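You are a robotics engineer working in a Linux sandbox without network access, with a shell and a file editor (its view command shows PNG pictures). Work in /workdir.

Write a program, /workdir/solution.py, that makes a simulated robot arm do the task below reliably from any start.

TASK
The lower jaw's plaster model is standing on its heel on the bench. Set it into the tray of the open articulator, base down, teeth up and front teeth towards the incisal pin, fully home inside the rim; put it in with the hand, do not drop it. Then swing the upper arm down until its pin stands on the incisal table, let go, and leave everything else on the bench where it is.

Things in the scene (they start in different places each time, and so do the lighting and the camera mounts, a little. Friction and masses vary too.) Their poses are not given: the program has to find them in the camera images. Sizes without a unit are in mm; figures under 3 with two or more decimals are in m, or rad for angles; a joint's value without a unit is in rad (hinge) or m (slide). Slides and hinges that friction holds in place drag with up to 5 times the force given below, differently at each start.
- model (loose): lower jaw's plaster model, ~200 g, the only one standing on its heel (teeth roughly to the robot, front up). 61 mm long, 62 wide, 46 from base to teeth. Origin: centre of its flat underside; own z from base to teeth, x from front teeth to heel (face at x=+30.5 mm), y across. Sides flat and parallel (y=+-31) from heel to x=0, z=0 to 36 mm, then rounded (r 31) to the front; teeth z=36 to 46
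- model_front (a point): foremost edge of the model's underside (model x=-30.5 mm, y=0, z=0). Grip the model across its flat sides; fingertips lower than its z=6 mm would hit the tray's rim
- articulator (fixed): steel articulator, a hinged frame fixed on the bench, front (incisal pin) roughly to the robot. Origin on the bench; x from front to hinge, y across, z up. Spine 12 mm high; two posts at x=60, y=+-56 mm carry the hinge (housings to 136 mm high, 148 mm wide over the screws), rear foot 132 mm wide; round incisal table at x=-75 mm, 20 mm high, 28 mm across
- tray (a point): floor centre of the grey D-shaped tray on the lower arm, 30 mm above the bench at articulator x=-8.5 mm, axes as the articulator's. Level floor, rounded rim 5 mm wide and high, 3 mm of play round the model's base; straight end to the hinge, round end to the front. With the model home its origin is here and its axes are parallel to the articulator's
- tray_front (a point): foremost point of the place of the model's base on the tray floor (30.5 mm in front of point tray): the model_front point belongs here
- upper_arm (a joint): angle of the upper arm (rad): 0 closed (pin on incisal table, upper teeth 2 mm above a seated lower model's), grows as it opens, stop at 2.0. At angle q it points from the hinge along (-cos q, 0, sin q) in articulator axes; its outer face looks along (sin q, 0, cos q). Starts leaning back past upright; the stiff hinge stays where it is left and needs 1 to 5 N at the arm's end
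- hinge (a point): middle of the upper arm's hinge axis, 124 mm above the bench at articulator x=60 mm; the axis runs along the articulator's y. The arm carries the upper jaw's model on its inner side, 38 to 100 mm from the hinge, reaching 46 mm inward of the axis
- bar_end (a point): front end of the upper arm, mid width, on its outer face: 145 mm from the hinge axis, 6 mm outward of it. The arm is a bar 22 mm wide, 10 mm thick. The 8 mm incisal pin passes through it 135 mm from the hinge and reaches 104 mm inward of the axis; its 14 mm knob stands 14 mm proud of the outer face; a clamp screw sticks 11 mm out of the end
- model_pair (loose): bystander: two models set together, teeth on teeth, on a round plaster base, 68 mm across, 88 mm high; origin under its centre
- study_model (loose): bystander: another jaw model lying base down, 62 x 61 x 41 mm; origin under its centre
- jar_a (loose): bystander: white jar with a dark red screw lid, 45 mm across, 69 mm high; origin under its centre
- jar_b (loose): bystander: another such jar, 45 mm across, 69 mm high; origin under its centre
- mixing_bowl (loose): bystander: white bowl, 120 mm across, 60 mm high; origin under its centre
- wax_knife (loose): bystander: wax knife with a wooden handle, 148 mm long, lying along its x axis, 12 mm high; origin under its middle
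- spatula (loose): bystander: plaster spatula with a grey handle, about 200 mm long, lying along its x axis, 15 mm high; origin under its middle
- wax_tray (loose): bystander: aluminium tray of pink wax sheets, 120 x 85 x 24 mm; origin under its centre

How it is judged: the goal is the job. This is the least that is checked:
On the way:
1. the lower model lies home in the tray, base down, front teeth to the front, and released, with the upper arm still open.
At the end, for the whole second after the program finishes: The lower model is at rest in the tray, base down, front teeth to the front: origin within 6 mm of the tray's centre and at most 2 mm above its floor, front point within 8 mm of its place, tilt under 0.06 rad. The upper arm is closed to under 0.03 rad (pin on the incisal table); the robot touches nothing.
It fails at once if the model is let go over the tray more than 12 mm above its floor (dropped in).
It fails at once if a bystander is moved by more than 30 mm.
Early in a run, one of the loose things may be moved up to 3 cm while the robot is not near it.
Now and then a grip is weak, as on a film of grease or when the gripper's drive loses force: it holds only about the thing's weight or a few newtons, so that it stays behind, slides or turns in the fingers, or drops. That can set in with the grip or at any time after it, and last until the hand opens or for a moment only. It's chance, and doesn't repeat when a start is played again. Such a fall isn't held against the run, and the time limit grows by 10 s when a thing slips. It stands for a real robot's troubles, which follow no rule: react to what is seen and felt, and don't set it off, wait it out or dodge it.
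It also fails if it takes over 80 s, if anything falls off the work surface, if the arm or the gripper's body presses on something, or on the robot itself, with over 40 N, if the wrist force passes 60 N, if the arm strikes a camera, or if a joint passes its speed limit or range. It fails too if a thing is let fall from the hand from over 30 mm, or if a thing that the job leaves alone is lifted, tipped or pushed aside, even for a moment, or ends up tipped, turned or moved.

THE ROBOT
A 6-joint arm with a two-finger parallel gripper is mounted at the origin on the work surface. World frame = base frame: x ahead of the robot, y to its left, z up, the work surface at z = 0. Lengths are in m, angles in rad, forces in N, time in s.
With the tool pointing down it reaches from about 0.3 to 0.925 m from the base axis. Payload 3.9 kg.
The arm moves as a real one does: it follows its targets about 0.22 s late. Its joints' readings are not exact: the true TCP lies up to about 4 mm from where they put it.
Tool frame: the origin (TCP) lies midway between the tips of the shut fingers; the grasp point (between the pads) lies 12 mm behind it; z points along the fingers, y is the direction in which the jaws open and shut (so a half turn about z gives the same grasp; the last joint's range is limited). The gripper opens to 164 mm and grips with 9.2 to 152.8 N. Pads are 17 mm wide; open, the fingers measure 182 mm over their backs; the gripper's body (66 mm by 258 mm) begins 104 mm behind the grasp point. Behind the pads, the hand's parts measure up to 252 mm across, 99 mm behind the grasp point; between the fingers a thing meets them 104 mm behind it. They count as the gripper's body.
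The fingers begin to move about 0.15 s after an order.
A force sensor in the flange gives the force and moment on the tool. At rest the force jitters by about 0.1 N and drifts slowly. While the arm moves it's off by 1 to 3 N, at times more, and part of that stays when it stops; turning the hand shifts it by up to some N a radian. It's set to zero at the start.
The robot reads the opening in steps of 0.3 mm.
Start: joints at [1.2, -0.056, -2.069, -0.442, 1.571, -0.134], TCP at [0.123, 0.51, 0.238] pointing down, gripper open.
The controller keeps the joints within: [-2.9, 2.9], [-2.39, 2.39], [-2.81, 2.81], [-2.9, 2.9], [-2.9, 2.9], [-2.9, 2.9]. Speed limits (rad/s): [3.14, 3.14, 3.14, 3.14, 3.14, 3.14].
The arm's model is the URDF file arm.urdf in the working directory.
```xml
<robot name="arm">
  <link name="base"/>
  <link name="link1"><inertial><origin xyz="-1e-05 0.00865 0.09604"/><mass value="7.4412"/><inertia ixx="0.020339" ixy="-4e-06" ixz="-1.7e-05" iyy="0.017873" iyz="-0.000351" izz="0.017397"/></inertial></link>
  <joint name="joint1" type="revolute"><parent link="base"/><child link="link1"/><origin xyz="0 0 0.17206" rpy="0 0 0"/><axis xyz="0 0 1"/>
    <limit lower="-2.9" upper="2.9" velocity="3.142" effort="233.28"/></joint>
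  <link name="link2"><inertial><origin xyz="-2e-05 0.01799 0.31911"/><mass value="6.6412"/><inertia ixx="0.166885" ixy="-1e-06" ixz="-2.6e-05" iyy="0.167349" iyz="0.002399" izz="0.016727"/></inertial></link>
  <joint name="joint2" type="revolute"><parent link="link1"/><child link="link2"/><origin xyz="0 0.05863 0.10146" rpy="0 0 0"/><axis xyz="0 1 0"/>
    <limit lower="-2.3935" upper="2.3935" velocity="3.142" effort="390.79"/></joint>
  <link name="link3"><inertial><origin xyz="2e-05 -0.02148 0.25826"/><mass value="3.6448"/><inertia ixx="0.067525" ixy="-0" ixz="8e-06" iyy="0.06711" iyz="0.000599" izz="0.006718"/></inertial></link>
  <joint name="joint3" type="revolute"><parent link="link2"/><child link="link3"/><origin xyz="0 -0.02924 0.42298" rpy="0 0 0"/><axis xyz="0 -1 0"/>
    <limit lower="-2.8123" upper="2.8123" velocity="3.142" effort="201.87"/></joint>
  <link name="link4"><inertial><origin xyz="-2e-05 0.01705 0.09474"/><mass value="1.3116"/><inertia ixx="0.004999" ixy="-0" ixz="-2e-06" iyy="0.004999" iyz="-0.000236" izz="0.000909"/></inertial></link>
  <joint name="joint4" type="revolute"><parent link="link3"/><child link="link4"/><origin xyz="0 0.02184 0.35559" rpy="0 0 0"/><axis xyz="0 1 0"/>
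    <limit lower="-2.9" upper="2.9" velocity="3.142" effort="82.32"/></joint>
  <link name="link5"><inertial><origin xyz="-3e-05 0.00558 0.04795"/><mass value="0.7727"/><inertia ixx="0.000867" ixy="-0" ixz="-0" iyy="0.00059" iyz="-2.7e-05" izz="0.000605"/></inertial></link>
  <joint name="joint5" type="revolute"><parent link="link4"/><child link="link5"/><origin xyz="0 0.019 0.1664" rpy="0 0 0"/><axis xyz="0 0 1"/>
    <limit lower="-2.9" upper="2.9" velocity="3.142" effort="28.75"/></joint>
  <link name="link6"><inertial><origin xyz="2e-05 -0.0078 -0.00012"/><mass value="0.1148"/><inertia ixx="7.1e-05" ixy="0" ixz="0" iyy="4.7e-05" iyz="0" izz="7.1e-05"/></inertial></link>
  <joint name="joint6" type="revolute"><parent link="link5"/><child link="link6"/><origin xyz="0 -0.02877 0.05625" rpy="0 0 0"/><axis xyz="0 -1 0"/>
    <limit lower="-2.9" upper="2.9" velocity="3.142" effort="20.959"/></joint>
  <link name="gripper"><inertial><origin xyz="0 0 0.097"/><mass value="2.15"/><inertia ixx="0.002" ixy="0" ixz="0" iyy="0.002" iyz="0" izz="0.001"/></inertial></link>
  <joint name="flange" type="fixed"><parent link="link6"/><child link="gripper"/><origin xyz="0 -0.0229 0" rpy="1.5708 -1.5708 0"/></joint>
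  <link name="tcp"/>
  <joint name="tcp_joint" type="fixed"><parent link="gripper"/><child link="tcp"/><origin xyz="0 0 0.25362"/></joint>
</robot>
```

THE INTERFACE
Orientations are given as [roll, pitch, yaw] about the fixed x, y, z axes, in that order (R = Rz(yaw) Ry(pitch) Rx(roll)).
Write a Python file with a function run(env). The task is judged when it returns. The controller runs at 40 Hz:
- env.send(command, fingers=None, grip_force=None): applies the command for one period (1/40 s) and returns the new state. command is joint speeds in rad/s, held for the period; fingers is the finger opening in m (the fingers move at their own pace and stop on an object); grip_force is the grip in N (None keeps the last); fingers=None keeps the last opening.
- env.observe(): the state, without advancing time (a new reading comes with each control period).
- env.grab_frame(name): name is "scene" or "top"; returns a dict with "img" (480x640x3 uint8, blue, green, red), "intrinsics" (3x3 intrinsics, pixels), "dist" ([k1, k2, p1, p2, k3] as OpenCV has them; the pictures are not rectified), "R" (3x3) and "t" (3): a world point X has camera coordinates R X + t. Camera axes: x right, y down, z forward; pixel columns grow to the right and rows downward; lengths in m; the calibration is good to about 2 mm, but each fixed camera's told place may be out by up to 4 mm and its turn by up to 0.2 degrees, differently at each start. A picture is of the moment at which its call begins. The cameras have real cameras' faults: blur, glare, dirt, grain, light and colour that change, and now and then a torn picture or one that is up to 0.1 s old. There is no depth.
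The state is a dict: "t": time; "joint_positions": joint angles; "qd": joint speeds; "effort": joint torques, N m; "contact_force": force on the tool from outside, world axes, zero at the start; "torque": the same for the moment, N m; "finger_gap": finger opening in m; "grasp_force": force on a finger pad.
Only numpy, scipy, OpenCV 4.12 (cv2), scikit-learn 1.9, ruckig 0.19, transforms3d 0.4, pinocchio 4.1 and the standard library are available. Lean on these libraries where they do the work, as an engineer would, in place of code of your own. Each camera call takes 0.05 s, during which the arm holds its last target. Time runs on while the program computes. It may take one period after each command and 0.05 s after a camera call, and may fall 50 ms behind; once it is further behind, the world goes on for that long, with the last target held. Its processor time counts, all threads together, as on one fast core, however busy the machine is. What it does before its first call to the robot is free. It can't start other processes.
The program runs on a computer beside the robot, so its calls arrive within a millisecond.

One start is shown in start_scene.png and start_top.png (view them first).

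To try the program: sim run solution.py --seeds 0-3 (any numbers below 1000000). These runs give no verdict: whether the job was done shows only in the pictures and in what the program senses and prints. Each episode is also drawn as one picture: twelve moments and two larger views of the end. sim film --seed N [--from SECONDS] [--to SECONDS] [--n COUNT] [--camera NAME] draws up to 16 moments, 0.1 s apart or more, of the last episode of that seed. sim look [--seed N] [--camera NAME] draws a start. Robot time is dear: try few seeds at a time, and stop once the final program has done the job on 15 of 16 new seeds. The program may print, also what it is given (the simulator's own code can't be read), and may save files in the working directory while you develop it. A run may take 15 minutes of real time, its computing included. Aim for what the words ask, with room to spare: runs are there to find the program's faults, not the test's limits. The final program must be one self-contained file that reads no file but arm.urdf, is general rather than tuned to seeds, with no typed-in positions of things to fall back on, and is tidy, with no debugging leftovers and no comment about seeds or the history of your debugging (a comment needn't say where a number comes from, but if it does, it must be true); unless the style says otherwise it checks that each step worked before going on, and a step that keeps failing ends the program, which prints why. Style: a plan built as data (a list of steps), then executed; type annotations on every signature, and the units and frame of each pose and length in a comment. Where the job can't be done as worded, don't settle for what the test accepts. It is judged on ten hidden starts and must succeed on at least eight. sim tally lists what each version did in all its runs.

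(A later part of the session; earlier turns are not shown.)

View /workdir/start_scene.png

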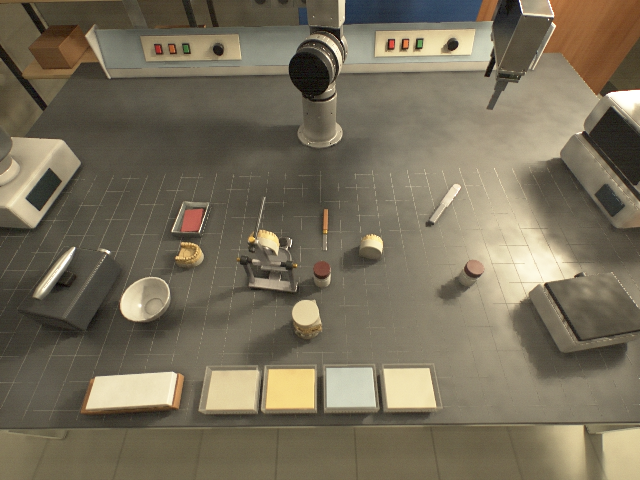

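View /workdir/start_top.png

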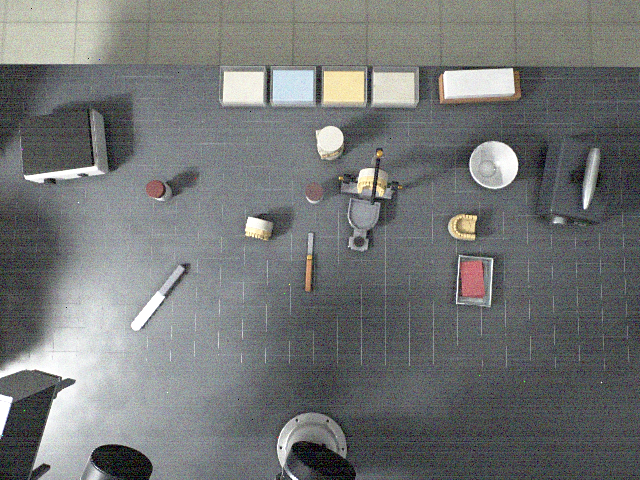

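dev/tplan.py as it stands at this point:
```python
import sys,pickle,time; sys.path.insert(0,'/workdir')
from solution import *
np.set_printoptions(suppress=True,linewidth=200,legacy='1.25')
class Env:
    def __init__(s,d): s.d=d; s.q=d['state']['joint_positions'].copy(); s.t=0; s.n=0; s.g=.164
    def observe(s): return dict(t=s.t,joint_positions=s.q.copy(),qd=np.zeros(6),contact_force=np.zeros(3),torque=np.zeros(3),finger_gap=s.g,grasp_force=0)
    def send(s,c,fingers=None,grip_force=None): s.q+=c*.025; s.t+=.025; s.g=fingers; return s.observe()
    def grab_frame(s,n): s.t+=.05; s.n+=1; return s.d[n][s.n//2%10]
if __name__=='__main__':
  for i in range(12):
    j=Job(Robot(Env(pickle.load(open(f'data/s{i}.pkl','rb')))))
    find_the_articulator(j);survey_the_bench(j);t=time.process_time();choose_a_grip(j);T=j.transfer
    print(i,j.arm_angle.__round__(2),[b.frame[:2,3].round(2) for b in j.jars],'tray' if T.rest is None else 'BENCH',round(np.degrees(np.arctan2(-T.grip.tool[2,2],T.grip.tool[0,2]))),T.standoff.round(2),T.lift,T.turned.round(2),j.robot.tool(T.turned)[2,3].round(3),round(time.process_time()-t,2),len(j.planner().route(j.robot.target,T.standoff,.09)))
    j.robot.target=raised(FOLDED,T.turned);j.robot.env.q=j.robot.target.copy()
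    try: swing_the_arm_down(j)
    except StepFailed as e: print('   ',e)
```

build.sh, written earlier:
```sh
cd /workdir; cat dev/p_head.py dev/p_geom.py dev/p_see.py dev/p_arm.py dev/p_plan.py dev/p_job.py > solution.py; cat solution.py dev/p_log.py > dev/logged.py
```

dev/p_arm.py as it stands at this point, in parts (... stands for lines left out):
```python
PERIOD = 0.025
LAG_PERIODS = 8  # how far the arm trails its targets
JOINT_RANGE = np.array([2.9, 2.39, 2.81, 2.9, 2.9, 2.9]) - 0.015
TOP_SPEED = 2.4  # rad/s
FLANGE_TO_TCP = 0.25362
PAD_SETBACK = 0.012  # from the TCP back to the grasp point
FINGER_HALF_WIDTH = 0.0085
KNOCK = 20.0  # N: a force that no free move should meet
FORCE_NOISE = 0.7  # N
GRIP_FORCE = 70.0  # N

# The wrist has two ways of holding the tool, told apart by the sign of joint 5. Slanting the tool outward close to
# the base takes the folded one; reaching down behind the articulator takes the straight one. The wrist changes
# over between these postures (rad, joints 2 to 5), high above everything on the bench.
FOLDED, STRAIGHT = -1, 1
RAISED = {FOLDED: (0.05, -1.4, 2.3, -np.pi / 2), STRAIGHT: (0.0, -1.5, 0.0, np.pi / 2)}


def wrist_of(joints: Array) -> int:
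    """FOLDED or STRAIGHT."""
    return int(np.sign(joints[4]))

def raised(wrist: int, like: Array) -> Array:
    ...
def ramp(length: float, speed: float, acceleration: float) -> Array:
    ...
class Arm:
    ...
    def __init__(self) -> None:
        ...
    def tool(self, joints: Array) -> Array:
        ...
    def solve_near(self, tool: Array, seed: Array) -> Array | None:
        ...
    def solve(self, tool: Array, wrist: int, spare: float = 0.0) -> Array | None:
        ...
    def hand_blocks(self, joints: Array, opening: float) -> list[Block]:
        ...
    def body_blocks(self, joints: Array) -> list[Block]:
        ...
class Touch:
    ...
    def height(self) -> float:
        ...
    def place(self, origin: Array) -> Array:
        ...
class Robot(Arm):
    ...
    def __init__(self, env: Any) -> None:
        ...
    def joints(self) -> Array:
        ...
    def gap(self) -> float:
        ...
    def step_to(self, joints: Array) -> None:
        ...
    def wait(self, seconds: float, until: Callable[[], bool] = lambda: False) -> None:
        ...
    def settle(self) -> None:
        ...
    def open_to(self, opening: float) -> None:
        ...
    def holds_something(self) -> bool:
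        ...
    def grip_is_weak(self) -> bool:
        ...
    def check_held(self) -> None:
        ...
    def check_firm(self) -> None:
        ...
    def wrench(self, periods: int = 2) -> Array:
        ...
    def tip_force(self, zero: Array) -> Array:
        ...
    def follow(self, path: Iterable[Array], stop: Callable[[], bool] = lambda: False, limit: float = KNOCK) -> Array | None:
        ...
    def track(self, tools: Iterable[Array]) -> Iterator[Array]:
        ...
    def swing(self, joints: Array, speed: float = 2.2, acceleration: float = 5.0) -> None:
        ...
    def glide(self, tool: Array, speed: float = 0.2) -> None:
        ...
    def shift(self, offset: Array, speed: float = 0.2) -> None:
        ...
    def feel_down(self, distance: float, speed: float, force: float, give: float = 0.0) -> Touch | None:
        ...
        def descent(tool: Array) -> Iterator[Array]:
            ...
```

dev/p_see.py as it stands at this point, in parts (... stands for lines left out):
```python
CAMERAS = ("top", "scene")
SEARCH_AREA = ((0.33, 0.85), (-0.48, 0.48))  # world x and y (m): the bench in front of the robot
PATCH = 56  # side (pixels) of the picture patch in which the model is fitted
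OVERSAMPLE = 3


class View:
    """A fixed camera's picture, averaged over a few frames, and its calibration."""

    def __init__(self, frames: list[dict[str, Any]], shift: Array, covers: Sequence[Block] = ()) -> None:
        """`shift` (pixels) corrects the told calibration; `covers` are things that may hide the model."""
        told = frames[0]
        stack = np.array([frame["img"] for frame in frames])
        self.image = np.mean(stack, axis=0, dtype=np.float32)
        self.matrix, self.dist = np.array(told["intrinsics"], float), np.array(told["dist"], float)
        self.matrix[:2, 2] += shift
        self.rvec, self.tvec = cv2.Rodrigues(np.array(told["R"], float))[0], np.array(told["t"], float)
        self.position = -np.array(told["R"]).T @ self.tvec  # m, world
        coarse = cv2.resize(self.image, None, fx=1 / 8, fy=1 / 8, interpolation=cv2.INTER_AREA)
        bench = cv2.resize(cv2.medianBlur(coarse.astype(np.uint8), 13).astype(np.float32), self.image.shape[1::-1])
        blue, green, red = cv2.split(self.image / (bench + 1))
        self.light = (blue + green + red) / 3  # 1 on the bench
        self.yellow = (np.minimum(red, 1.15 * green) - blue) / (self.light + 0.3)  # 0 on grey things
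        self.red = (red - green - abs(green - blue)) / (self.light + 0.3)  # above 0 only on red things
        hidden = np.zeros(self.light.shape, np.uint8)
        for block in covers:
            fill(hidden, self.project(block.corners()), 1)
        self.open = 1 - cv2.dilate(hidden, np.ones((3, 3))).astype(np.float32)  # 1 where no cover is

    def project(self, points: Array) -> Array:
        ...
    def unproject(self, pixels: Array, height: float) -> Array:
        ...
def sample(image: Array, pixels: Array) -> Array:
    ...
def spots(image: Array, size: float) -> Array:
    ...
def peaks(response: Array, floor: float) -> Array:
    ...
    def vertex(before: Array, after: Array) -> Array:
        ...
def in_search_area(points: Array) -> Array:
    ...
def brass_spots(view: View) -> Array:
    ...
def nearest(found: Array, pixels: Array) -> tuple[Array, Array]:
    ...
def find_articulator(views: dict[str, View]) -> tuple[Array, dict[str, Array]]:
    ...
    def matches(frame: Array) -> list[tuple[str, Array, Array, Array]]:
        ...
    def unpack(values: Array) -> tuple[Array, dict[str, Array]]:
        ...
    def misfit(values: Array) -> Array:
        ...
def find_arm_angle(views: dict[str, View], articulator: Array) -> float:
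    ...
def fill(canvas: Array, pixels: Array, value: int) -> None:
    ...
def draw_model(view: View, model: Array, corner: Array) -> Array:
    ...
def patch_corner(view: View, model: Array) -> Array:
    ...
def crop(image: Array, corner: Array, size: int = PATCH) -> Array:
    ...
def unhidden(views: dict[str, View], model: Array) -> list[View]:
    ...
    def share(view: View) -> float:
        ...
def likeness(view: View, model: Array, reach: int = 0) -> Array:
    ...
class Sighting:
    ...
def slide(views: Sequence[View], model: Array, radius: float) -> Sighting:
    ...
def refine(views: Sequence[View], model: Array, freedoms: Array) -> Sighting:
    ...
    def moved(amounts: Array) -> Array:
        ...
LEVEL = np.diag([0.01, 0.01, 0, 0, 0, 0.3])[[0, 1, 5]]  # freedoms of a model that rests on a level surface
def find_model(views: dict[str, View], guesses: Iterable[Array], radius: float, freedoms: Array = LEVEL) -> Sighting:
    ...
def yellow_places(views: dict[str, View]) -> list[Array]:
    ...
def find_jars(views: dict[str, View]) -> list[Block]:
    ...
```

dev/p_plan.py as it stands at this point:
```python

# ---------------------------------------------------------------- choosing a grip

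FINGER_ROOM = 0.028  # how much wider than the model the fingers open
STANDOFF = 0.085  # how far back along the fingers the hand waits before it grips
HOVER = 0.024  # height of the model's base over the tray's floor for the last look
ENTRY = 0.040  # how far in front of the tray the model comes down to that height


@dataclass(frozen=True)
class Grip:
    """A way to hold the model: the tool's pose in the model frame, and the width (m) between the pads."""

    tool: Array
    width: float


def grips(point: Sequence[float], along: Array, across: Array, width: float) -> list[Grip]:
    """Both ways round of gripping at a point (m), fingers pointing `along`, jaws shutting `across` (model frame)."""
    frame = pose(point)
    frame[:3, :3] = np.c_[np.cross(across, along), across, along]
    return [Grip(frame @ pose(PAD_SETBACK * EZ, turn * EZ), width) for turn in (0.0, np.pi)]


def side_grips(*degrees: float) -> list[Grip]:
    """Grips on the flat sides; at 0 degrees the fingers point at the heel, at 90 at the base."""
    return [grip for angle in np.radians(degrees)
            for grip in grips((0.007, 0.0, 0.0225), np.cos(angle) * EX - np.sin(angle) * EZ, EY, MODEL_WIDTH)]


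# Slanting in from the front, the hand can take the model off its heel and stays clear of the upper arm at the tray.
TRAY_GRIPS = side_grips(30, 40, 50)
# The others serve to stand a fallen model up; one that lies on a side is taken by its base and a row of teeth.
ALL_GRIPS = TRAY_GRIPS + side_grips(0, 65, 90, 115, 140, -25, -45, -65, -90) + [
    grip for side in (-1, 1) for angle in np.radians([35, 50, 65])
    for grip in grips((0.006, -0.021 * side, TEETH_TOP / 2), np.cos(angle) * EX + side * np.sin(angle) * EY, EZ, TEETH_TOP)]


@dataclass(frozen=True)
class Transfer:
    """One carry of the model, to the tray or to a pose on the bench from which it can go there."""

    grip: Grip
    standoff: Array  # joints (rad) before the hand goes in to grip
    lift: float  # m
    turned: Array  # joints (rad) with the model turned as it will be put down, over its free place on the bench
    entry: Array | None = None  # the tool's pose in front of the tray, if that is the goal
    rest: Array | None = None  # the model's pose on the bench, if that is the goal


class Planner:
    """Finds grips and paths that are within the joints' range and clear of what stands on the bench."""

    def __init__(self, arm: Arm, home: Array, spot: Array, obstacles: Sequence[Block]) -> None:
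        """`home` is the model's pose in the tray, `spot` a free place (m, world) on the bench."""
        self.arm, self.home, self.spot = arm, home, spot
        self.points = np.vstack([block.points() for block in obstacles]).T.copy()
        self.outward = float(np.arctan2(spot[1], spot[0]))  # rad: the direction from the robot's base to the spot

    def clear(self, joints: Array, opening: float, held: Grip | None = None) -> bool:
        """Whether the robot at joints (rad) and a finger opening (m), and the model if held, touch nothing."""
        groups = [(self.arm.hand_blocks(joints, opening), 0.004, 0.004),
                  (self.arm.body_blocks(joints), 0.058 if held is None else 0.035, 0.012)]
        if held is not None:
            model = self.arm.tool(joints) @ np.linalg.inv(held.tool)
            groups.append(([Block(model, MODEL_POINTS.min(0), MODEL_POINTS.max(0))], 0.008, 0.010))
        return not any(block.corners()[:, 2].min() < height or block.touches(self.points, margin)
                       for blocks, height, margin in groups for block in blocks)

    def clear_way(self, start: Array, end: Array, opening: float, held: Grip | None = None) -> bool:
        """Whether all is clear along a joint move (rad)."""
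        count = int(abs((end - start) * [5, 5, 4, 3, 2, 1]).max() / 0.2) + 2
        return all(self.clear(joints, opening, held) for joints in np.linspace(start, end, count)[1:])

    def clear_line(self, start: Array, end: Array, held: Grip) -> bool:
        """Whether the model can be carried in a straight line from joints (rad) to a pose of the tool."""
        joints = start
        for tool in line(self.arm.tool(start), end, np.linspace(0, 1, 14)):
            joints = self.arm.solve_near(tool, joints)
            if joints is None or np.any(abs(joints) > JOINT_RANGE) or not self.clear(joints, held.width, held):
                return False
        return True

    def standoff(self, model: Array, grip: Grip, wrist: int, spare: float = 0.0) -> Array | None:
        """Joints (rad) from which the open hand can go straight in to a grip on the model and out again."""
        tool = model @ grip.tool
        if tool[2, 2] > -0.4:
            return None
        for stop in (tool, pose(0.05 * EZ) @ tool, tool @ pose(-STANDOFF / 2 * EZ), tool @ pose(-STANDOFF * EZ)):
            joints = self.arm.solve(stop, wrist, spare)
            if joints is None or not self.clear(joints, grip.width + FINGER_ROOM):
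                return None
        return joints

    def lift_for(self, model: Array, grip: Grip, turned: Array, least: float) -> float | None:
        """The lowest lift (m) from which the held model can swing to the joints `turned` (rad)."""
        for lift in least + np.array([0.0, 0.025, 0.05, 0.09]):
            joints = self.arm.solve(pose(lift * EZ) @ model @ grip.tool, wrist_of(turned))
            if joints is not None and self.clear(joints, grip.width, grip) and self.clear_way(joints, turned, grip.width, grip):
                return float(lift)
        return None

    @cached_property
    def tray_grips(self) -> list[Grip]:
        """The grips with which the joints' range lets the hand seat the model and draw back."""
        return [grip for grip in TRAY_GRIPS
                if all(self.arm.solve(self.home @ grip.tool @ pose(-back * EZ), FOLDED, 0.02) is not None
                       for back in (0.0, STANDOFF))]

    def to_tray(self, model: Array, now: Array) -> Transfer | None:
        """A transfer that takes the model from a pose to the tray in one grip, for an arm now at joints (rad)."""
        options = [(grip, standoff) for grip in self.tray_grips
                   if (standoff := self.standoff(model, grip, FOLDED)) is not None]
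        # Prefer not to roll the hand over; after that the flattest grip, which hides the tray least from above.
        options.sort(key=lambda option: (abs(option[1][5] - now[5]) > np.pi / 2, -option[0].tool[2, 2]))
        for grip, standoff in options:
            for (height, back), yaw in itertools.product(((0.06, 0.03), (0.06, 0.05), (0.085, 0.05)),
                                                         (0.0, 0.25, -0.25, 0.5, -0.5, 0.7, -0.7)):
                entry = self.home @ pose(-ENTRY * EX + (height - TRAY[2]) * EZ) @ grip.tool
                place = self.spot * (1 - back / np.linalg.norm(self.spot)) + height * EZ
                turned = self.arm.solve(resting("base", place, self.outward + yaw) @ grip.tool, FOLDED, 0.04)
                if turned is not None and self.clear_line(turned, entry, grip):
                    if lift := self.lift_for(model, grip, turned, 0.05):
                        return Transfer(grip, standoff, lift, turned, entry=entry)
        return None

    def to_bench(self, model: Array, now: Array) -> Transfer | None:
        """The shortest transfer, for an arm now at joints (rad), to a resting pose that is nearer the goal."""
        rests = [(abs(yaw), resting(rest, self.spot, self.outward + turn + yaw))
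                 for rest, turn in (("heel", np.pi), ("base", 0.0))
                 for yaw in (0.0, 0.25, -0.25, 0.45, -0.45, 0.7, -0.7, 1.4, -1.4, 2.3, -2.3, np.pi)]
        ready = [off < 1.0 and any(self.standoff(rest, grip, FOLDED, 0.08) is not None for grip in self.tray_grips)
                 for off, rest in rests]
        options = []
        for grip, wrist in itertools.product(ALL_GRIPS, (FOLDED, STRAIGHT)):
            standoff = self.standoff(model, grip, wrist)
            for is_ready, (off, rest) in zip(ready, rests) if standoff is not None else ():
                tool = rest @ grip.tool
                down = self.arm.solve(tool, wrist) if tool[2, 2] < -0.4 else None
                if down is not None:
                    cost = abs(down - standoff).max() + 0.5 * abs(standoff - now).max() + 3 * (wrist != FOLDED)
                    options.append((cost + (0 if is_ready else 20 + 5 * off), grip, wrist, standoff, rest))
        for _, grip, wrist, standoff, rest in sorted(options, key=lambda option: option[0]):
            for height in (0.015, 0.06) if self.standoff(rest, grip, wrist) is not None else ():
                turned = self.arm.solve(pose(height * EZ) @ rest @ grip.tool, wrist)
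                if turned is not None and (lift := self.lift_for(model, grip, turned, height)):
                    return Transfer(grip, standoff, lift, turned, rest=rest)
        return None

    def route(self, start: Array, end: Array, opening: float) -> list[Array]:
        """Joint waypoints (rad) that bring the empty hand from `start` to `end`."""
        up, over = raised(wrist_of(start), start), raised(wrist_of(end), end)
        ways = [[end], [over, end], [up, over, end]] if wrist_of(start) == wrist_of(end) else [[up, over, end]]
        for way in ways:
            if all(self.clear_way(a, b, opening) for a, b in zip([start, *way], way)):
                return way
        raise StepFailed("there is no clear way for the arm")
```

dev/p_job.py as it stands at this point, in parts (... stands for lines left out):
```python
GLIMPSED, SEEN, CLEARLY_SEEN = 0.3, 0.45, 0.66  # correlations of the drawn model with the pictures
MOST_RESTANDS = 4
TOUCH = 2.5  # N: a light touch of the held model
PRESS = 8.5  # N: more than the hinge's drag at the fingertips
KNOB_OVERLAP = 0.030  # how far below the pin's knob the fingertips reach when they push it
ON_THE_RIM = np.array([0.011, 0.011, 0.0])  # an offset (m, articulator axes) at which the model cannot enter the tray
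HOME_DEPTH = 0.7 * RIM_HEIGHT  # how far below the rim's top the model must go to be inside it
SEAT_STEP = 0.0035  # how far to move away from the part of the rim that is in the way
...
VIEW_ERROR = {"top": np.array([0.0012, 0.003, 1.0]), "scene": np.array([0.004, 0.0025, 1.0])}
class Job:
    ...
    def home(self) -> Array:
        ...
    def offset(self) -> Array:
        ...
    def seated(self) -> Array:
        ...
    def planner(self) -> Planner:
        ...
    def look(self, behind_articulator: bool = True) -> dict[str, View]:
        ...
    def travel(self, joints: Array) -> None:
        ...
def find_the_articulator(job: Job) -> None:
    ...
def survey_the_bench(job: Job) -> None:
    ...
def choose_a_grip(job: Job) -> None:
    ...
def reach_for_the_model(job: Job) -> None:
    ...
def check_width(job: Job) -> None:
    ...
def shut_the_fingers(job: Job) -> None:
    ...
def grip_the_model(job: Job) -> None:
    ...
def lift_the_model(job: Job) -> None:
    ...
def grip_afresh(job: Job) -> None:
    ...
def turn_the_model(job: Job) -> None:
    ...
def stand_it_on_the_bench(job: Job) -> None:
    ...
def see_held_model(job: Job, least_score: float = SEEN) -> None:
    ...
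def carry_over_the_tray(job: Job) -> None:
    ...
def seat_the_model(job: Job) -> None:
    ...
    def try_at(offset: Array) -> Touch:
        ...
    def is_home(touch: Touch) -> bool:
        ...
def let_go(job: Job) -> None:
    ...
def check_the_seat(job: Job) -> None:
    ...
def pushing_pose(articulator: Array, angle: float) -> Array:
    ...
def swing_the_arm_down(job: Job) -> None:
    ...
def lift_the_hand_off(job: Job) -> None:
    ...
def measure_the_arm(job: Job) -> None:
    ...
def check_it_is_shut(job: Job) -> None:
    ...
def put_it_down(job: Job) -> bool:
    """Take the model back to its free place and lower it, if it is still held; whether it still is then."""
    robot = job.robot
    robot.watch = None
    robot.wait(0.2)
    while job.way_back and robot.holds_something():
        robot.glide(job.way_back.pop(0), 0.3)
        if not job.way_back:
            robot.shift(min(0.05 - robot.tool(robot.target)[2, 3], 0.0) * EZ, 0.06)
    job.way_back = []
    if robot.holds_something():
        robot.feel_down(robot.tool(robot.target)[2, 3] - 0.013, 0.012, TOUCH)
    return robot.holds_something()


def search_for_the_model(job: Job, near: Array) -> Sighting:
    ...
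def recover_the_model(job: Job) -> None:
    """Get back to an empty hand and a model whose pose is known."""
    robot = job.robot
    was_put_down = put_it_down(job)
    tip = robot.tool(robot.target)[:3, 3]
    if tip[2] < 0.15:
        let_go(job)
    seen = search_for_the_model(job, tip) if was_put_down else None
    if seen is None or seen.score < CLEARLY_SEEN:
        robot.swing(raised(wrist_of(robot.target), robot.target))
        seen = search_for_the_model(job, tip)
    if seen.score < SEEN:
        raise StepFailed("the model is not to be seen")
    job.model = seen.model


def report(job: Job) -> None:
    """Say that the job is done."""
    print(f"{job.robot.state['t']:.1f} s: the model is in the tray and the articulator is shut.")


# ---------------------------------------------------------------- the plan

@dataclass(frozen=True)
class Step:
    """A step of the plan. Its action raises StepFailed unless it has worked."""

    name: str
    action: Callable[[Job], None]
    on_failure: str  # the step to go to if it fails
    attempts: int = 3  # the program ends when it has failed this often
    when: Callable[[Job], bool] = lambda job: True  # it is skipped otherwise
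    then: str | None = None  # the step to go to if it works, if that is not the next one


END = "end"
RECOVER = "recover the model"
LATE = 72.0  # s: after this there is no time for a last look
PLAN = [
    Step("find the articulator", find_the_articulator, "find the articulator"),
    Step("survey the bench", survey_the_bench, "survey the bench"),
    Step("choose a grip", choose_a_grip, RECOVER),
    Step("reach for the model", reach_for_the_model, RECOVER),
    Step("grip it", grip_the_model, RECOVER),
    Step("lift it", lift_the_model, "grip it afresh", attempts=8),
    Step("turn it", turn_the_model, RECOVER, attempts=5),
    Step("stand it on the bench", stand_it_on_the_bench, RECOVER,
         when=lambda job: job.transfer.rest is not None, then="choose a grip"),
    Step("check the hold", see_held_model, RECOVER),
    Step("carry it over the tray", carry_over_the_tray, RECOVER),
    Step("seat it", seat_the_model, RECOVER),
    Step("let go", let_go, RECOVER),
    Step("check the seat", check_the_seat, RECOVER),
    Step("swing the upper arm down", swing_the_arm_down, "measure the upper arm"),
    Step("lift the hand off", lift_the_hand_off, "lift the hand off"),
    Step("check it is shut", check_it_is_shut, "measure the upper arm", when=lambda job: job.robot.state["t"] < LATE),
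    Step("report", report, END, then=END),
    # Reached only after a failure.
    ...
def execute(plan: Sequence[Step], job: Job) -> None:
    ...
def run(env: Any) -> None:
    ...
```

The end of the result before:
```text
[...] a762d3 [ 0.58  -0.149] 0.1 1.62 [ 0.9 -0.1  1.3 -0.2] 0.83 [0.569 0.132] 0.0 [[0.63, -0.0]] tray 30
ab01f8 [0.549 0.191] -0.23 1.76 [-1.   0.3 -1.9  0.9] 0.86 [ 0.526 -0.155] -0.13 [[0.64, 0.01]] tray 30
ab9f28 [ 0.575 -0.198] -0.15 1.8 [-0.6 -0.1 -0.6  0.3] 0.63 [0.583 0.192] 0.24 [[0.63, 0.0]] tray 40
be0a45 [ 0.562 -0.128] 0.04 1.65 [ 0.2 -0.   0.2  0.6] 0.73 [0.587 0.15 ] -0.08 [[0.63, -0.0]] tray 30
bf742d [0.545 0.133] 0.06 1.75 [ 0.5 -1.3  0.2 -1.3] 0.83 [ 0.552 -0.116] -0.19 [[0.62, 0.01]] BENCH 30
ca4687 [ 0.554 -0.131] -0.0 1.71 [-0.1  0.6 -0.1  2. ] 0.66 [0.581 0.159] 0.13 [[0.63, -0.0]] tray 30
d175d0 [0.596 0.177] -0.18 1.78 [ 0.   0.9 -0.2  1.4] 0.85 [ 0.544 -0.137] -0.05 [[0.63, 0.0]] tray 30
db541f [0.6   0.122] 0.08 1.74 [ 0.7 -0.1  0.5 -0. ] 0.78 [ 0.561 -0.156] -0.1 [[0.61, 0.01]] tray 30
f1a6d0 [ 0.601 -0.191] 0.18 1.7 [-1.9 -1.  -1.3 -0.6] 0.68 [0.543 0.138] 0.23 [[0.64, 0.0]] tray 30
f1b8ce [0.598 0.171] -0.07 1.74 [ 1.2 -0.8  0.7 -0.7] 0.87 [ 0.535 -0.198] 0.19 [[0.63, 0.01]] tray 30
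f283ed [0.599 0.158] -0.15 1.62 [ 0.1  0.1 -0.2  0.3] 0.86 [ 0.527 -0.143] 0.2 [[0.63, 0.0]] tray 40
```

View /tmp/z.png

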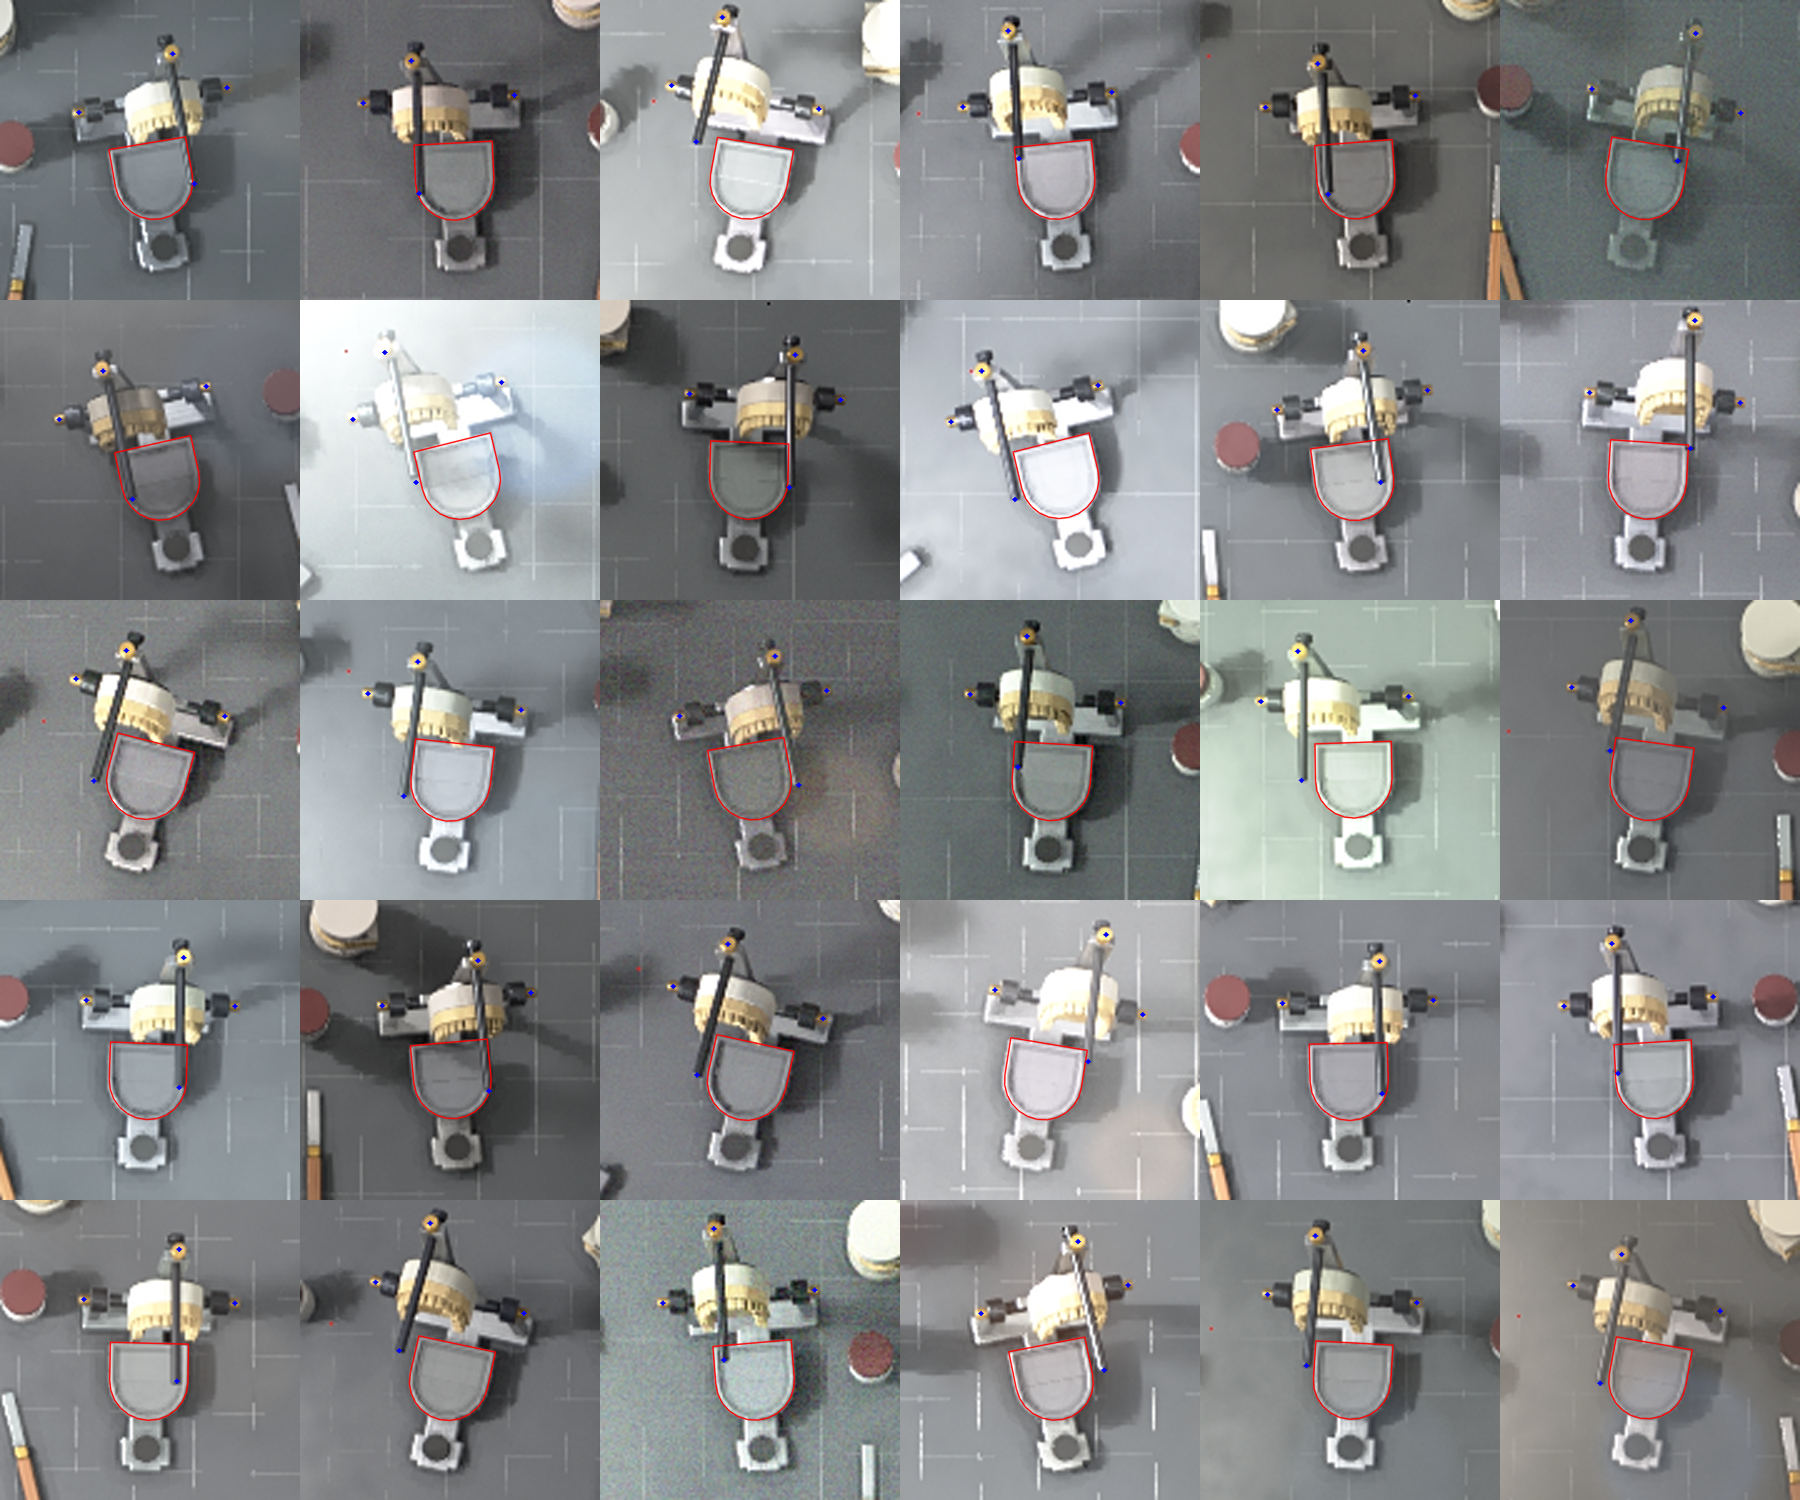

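```bash
cd /workdir; python3 - <<'E'
import pickle,cv2,numpy as np
d=pickle.load(open('data/c/4405c2.pkl','rb'));cv2.imwrite('/tmp/z.png',np.hstack([f['img'] for f in d['top']]))
E
cat > dev/t11.py <<'E'
import sys,glob; sys.path.insert(0,'dev')
from tplan import *
from collections import Counter
rng=np.random.default_rng(int(sys.argv[3]) if len(sys.argv)>3 else 0);mode=sys.argv[1];C=Counter();st=pickle.load(open('data/s0.pkl','rb'))
for n in range(int(sys.argv[2])):
    j=Job(Robot(Env(st)));r=j.robot;s=rng.choice([-1,1]);U=rng.uniform
    j.articulator=pose([U(.535,.612),s*U(.118,.207),0],U(-.26,.26)*EZ);j.arm_angle=U(1.58,1.86)
    a=U(0,6.3);j.spot=np.array([U(.52,.595),-s*U(.115,.205),0])+U(.015,.03)*np.array([np.cos(a),np.sin(a),0])
    j.jars=[Block(pose([U(.605,.64),U(-.015,.015),.069]),(-.0225,-.0225,-.069),(.0225,.0225,0)),Block(pose([U(.38,.45),U(-.42,-.37),.069]),(-.0225,-.0225,-.069),(.0225,.0225,0)),Block(pose([U(.62,.7),U(.34,.4),.069]),(-.0225,-.0225,-.069),(.0225,.0225,0))]
    rest='heel'
    if mode=='start': j.model=resting('heel',j.spot,np.pi+U(-.28,.28))
    elif mode=='tray': j.model=j.home@pose([U(-.005,.005),U(-.005,.005),.0025],U(-.1,.1)*EZ); rest='tray'
    else: rest=rng.choice(list(RESTS)); j.model=resting(rest,j.spot+[U(-.05,.01),U(-.03,.03),0],U(-np.pi,np.pi))
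    if mode!='start': r.target=raised(FOLDED,np.array([np.arctan2(*j.spot[1::-1]),0,0,0,0,0]));r.env.q=r.target.copy()
    def at(q): r.target=q.copy();r.env.q=q.copy();r.step_to(q)
    where='';t=time.process_time()
    try:
        while True:
            where='choose';choose_a_grip(j);T=j.transfer;where='travel';r.opening=T.grip.width+FINGER_ROOM;j.travel(T.standoff)
            where='move';r.glide(j.model@T.grip.tool);lift_the_model(j);r.swing(T.turned)
            if T.rest is None: break
            j.restands+=1;r.glide(T.rest@T.grip.tool);j.model=T.rest;let_go(j)
        where='tray';r.glide(T.entry)
        for o in ([.008,-.005,.024],[.018,.006,.012],[-.008,-.016,.012],[.006,-.004,0]): r.glide(pose(o)@j.seated)
        where='letgo';let_go(j);where='raise';j.travel(raised(FOLDED,r.target));where='close'
        try: swing_the_arm_down(j)
        except StepFailed as e:
            if 'did not stop' not in str(e): raise
        C[rest,j.restands]+=1
    except StepFailed as e:
        C[rest,'FAIL',where]+=1;print(rest,where,j.restands,e,j.articulator[:2,3].round(3),round(heading(j.articulator),2),round(j.arm_angle,2),apply(j.model,MODEL_CENTRE).round(3),r.target.round(2))
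print(sorted(C.items(),key=str))
E
export OMP_NUM_THREADS=1; python3 dev/t11.py start 250 > /tmp/a & python3 dev/t11.py fall 100 >/tmp/b & python3 dev/t11.py tray 60 > /tmp/c; wait; cat /tmp/a /tmp/b /tmp/c
```

View /tmp/z.png

```text
heel raise 1 there is no clear way for the arm [0.552 0.143] 0.22 1.7 [ 0.547 -0.159  0.028] [-0.02  0.24 -2.12  1.32 -1.78 -0.12]
heel raise 1 there is no clear way for the arm [ 0.582 -0.119] -0.2 1.63 [0.51  0.213 0.028] [-0.47  0.29 -2.05  1.35 -1.81 -0.14]
heel raise 1 there is no clear way for the arm [ 0.562 -0.134] -0.24 1.67 [0.55  0.181 0.028] [-0.52  0.26 -2.09  1.33 -1.82 -0.14]
heel raise 0 there is no clear way for the arm [0.572 0.143] 0.2 1.6 [ 0.571 -0.216  0.027] [ 0.01  0.27 -2.07  1.33 -1.73 -0.09]
heel raise 0 there is no clear way for the arm [0.544 0.125] -0.02 1.62 [ 0.591 -0.153  0.028] [ 0.24  0.25 -2.1   1.33 -1.35  0.13]
heel raise 0 there is no clear way for the arm [0.559 0.132] -0.06 1.59 [ 0.567 -0.118  0.028] [ 0.3   0.31 -2.02  1.36 -1.26  0.19]
heel raise 0 there is no clear way for the arm [ 0.569 -0.141] -0.23 1.64 [0.527 0.173 0.028] [-0.54  0.28 -2.07  1.34 -1.84 -0.16]
[(('heel', 'FAIL', 'raise'), 7), (('heel', 0), 214), (('heel', 1), 29)]
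teeth choose 0 no grip that leads to the tray is within reach and clear of the other things [ 0.609 -0.162] -0.04 1.75 [0.623 0.133 0.025] [ 0.25  0.05 -1.4   2.3  -1.57  0.  ]
left side choose 0 no grip that leads to the tray is within reach and clear of the other things [ 0.601 -0.13 ] 0.11 1.81 [0.605 0.138 0.031] [ 0.24  0.05 -1.4   2.3  -1.57  0.  ]
teeth choose 0 no grip that leads to the tray is within reach and clear of the other things [0.598 0.207] -0.08 1.63 [ 0.537 -0.116  0.025] [-0.25  0.05 -1.4   2.3  -1.57  0.  ]
left side choose 0 no grip that leads to the tray is within reach and clear of the other things [ 0.56  -0.134] 0.09 1.68 [0.563 0.123 0.031] [ 0.26  0.05 -1.4   2.3  -1.57  0.  ]
teeth choose 0 no grip that leads to the tray is within reach and clear of the other things [0.568 0.122] -0.16 1.84 [ 0.6   -0.152  0.025] [-0.28  0.05 -1.4   2.3  -1.57  0.  ]
right side choose 0 no grip that leads to the tray is within reach and clear of the other things [0.599 0.187] 0.2 1.76 [ 0.53  -0.12   0.031] [-0.21  0.05 -1.4   2.3  -1.57  0.  ]
teeth choose 0 no grip that leads to the tray is within reach and clear of the other things [0.565 0.174] 0.05 1.68 [ 0.555 -0.121  0.025] [-0.26  0.05 -1.4   2.3  -1.57  0.  ]
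left side choose 0 no grip that leads to the tray is within reach and clear of the other things [0.566 0.162] -0.16 1.84 [ 0.577 -0.124  0.031] [-0.24  0.05 -1.4   2.3  -1.57  0.  ]
teeth choose 0 no grip that leads to the tray is within reach and clear of the other things [0.587 0.151] -0.24 1.85 [ 0.555 -0.159  0.025] [-0.3   0.05 -1.4   2.3  -1.57  0.  ]
left side choose 0 no grip that leads to the tray is within reach and clear of the other things [0.558 0.123] -0.14 1.73 [ 0.549 -0.172  0.031] [-0.3   0.05 -1.4   2.3  -1.57  0.  ]
teeth choose 0 no grip that leads to the tray is within reach and clear of the other things [0.558 0.16 ] -0.07 1.65 [ 0.547 -0.142  0.025] [-0.23  0.05 -1.4   2.3  -1.57  0.  ]
right side choose 0 no grip that leads to the tray is within reach and clear of the other things [0.591 0.148] 0.22 1.78 [ 0.534 -0.111  0.031] [-0.22  0.05 -1.4   2.3  -1.57  0.  ]
right side raise 2 there is no clear way for the arm [0.536 0.135] 0.25 1.74 [ 0.535 -0.136  0.028] [ 0.    0.41 -1.68  1.93 -1.73 -0.19]
left side choose 0 no grip that leads to the tray is within reach and clear of the other things [0.578 0.12 ] -0.08 1.58 [ 0.516 -0.101  0.031] [-0.23  0.05 -1.4   2.3  -1.57  0.  ]
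[(('base', 0), 3), (('base', 1), 5), (('heel', 0), 6), (('heel', 1), 16), (('left side', 'FAIL', 'choose'), 5), (('left side', 1), 10), (('left side', 2), 8), (('right side', 'FAIL', 'choose'), 2), (('right side', 'FAIL', 'raise'), 1), (('right side', 1), 14), (('right side', 2), 4), (('teeth', 'FAIL', 'choose'), 6), (('teeth', 1), 15), (('teeth', 2), 5)]
tray choose 0 no grip that leads to the tray is within reach and clear of the other things [0.556 0.122] -0.25 1.81 [0.548 0.127 0.053] [-0.32  0.05 -1.4   2.3  -1.57  0.  ]
tray choose 0 no grip that leads to the tray is within reach and clear of the other things [0.558 0.156] -0.25 1.61 [0.55  0.16  0.053] [-0.33  0.05 -1.4   2.3  -1.57  0.  ]
tray choose 0 no grip that leads to the tray is within reach and clear of the other things [ 0.572 -0.197] 0.23 1.68 [ 0.57  -0.2    0.053] [ 0.29  0.05 -1.4   2.3  -1.57  0.  ]
tray choose 0 no grip that leads to the tray is within reach and clear of the other things [0.544 0.183] 0.22 1.85 [0.541 0.186 0.053] [-0.32  0.05 -1.4   2.3  -1.57  0.  ]
tray choose 0 no grip that leads to the tray is within reach and clear of the other things [ 0.586 -0.203] 0.22 1.79 [ 0.578 -0.205  0.053] [ 0.19  0.05 -1.4   2.3  -1.57  0.  ]
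tray choose 0 no grip that leads to the tray is within reach and clear of the other things [0.542 0.205] 0.04 1.58 [0.532 0.205 0.053] [-0.3   0.05 -1.4   2.3  -1.57  0.  ]
tray choose 0 no grip that leads to the tray is within reach and clear of the other things [0.591 0.143] -0.16 1.82 [0.589 0.14  0.053] [-0.36  0.05 -1.4   2.3  -1.57  0.  ]
tray choose 0 no grip that leads to the tray is within reach and clear of the other things [ 0.537 -0.133] 0.2 1.8 [ 0.532 -0.134  0.053] [ 0.3   0.05 -1.4   2.3  -1.57  0.  ]
tray choose 0 no grip that leads to the tray is within reach and clear of the other things [ 0.565 -0.16 ] 0.17 1.77 [ 0.556 -0.157  0.053] [ 0.25  0.05 -1.4   2.3  -1.57  0.  ]
tray raise 0 there is no clear way for the arm [0.535 0.147] 0.26 1.65 [0.534 0.148 0.053] [-0.05  0.21 -2.16  1.31 -1.83 -0.16]
tray choose 0 no grip that leads to the tray is within reach and clear of the other things [ 0.558 -0.167] 0.06 1.75 [ 0.553 -0.17   0.053] [ 0.38  0.05 -1.4   2.3  -1.57  0.  ]
tray choose 0 no grip that leads to the tray is within reach and clear of the other things [ 0.582 -0.147] 0.11 1.72 [ 0.581 -0.149  0.053] [ 0.31  0.05 -1.4   2.3  -1.57  0.  ]
tray choose 0 no grip that leads to the tray is within reach and clear of the other things [0.581 0.182] -0.18 1.66 [0.573 0.185 0.053] [-0.37  0.05 -1.4   2.3  -1.57  0.  ]
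tray choose 0 no grip that leads to the tray is within reach and clear of the other things [0.536 0.182] -0.05 1.72 [0.533 0.186 0.053] [-0.18  0.05 -1.4   2.3  -1.57  0.  ]
tray choose 0 no grip that leads to the tray is within reach and clear of the other things [ 0.568 -0.145] 0.25 1.68 [ 0.559 -0.145  0.053] [ 0.31  0.05 -1.4   2.3  -1.57  0.  ]
tray choose 0 no grip that leads to the tray is within reach and clear of the other things [ 0.564 -0.147] 0.04 1.76 [ 0.56  -0.148  0.053] [ 0.37  0.05 -1.4   2.3  -1.57  0.  ]
tray choose 0 no grip that leads to the tray is within reach and clear of the other things [0.577 0.144] -0.02 1.59 [0.567 0.146 0.053] [-0.33  0.05 -1.4   2.3  -1.57  0.  ]
tray choose 0 no grip that leads to the tray is within reach and clear of the other things [ 0.557 -0.165] 0.18 1.63 [ 0.549 -0.168  0.053] [ 0.34  0.05 -1.4   2.3  -1.57  0.  ]
tray choose 0 no grip that leads to the tray is within reach and clear of the other things [0.565 0.19 ] -0.12 1.78 [0.555 0.188 0.053] [-0.32  0.05 -1.4   2.3  -1.57  0.  ]
tray choose 0 no grip that leads to the tray is within reach and clear of the other things [0.599 0.194] -0.2 1.66 [0.596 0.19  0.053] [-0.26  0.05 -1.4   2.3  -1.57  0.  ]
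tray choose 0 no grip that leads to the tray is within reach and clear of the other things [0.548 0.152] -0.25 1.81 [0.542 0.15  0.053] [-0.31  0.05 -1.4   2.3  -1.57  0.  ]
tray choose 0 no grip that leads to the tray is within reach and clear of the other things [ 0.546 -0.126] 0.24 1.77 [ 0.541 -0.126  0.053] [ 0.17  0.05 -1.4   2.3  -1.57  0.  ]
tray choose 0 no grip that leads to the tray is within reach and clear of the other things [0.574 0.152] -0.13 1.67 [0.567 0.149 0.053] [-0.28  0.05 -1.4   2.3  -1.57  0.  ]
[(('tray', 'FAIL', 'choose'), 22), (('tray', 'FAIL', 'raise'), 1), (('tray', 0), 37)]
```

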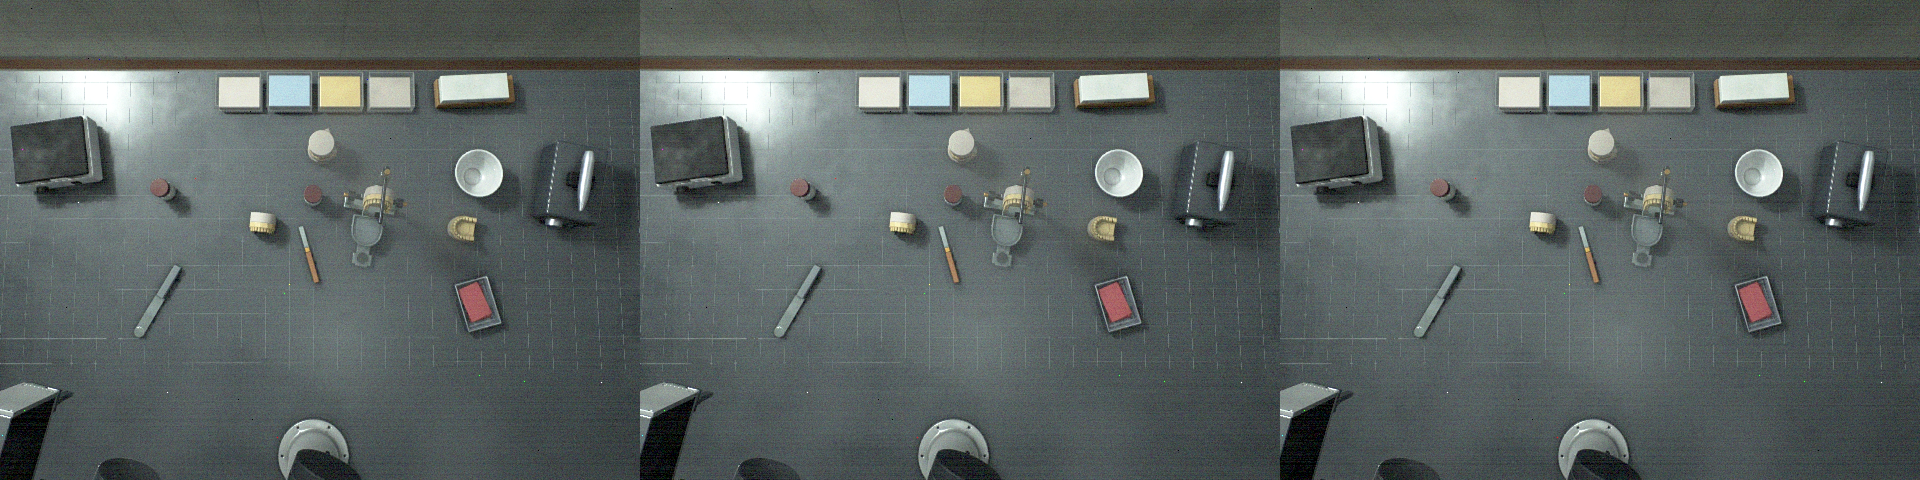

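```bash
cd /workdir; python3 - <<'E'
exec(open('dev/sub.py').read())
sub('p_arm.py',("FOLDED: (0.05, -1.4, 2.3,","FOLDED: (-0.1, -1.6, 2.35,"))
sub('p_see.py',("""        stack = np.array([frame["img"] for frame in frames])
        self.image = np.mean(stack, axis=0, dtype=np.float32)
""","""        first, second, third = (frame["img"] for frame in frames)
        self.image = np.clip(third, np.minimum(first, second), np.maximum(first, second)).astype(np.float32)
"""),("A fixed camera's picture, averaged over a few frames, and its calibration.","A fixed camera's picture, the median of three frames, and its calibration."))
sub('rl.py',("View([f],","View([f]*3,"))
sub('p_plan.py',("""        for grip, standoff in options:
""","""        error = np.linalg.inv(self.home) @ model
        in_tray = np.linalg.norm(error[:3, 3]) < 0.02 and np.linalg.norm(pin.log3(error[:3, :3])) < 0.4
        for grip, standoff in options:
            if in_tray:  # it only has to be lifted and seated anew
                hover = self.home @ pose(HOVER * EZ) @ grip.tool
                return Transfer(grip, standoff, HOVER, self.arm.solve_near(hover, standoff), entry=hover)
"""),("        for joints in np.linspace(start, end, count)[1:])\n","") if False else ("""        return all(self.clear(joints, opening, held) for joints in np.linspace(start, end, count)[1:])
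""","""        checks = (self.clear(joints, opening, held) for joints in np.linspace(start, end, count))
        return any(itertools.islice(checks, 3)) and all(checks)
"""),("Whether all is clear along a joint move (rad).","Whether all is clear along a joint move (rad), except close to its start, where the arm already is."),
("over its free place on the bench\n","over a free place\n"))
sub('p_job.py',("        if not job.way_back:\n            robot.shift","        if not job.way_back and np.linalg.norm((robot.tool(robot.target) - job.home)[:2, 3]) > 0.08:\n            robot.shift"),
("        robot.swing(raised(wrist_of(robot.target), robot.target))\n        seen","        job.travel(raised(wrist_of(robot.target), robot.target))\n        seen"))
E
sh dev/build.sh; export OMP_NUM_THREADS=1; python3 dev/t11.py start 250 > /tmp/a & python3 dev/t11.py start 250 1 >/tmp/b & python3 dev/t11.py tray 80 > /tmp/c; wait; cat /tmp/a /tmp/b /tmp/c
cat > dev/p_inj.py <<'E'

# ======== development only: let the model go once, low over the bench, to exercise the recovery
import glob as _g
_CASES=[('turn it',.42),('turn it',.55),('turn it',.7),('carry it over the tray',.35),('seat it',.25),('turn it',.3)]
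_n=int(open('/workdir/data/case').read()); open('/workdir/data/case','w').write(str(_n+1))
_case=_CASES[_n%len(_CASES)]; _inj=dict(done=False,ticks=0,count=0); print('CASE',_case)
_st2=Robot.step_to
def _step2(self,j):
    if _tag[0]==_case[0] and not _inj['done'] and _J[0].transfer.rest is None:
        _inj['count']+=1
        if _inj['count']>_case[1]*(70 if _case[0]!='seat it' else 200): _inj.update(done=True,ticks=16)
    keep=self.opening
    if _inj['ticks']>0: _inj['ticks']-=1; self.opening=.074
    _st2(self,j); self.opening=keep
Robot.step_to=_step2
E
echo 0 > data/case; cat dev/logged.py dev/p_inj.py | sed 's/((0.06, 0.03), (0.06, 0.05), (0.085, 0.05))/((0.028, 0.05), (0.05, 0.05), (0.085, 0.05))/; s/self.lift_for(model, grip, turned, 0.05)/self.lift_for(model, grip, turned, 0.045)/; s/0.058 if held is None else 0.035/0.058 if held is None else 0.012/' > dev/inj.py
```

```text
[(('heel', 0), 218), (('heel', 1), 32)]
[(('heel', 0), 231), (('heel', 1), 19)]
[(('tray', 0), 80)]
```

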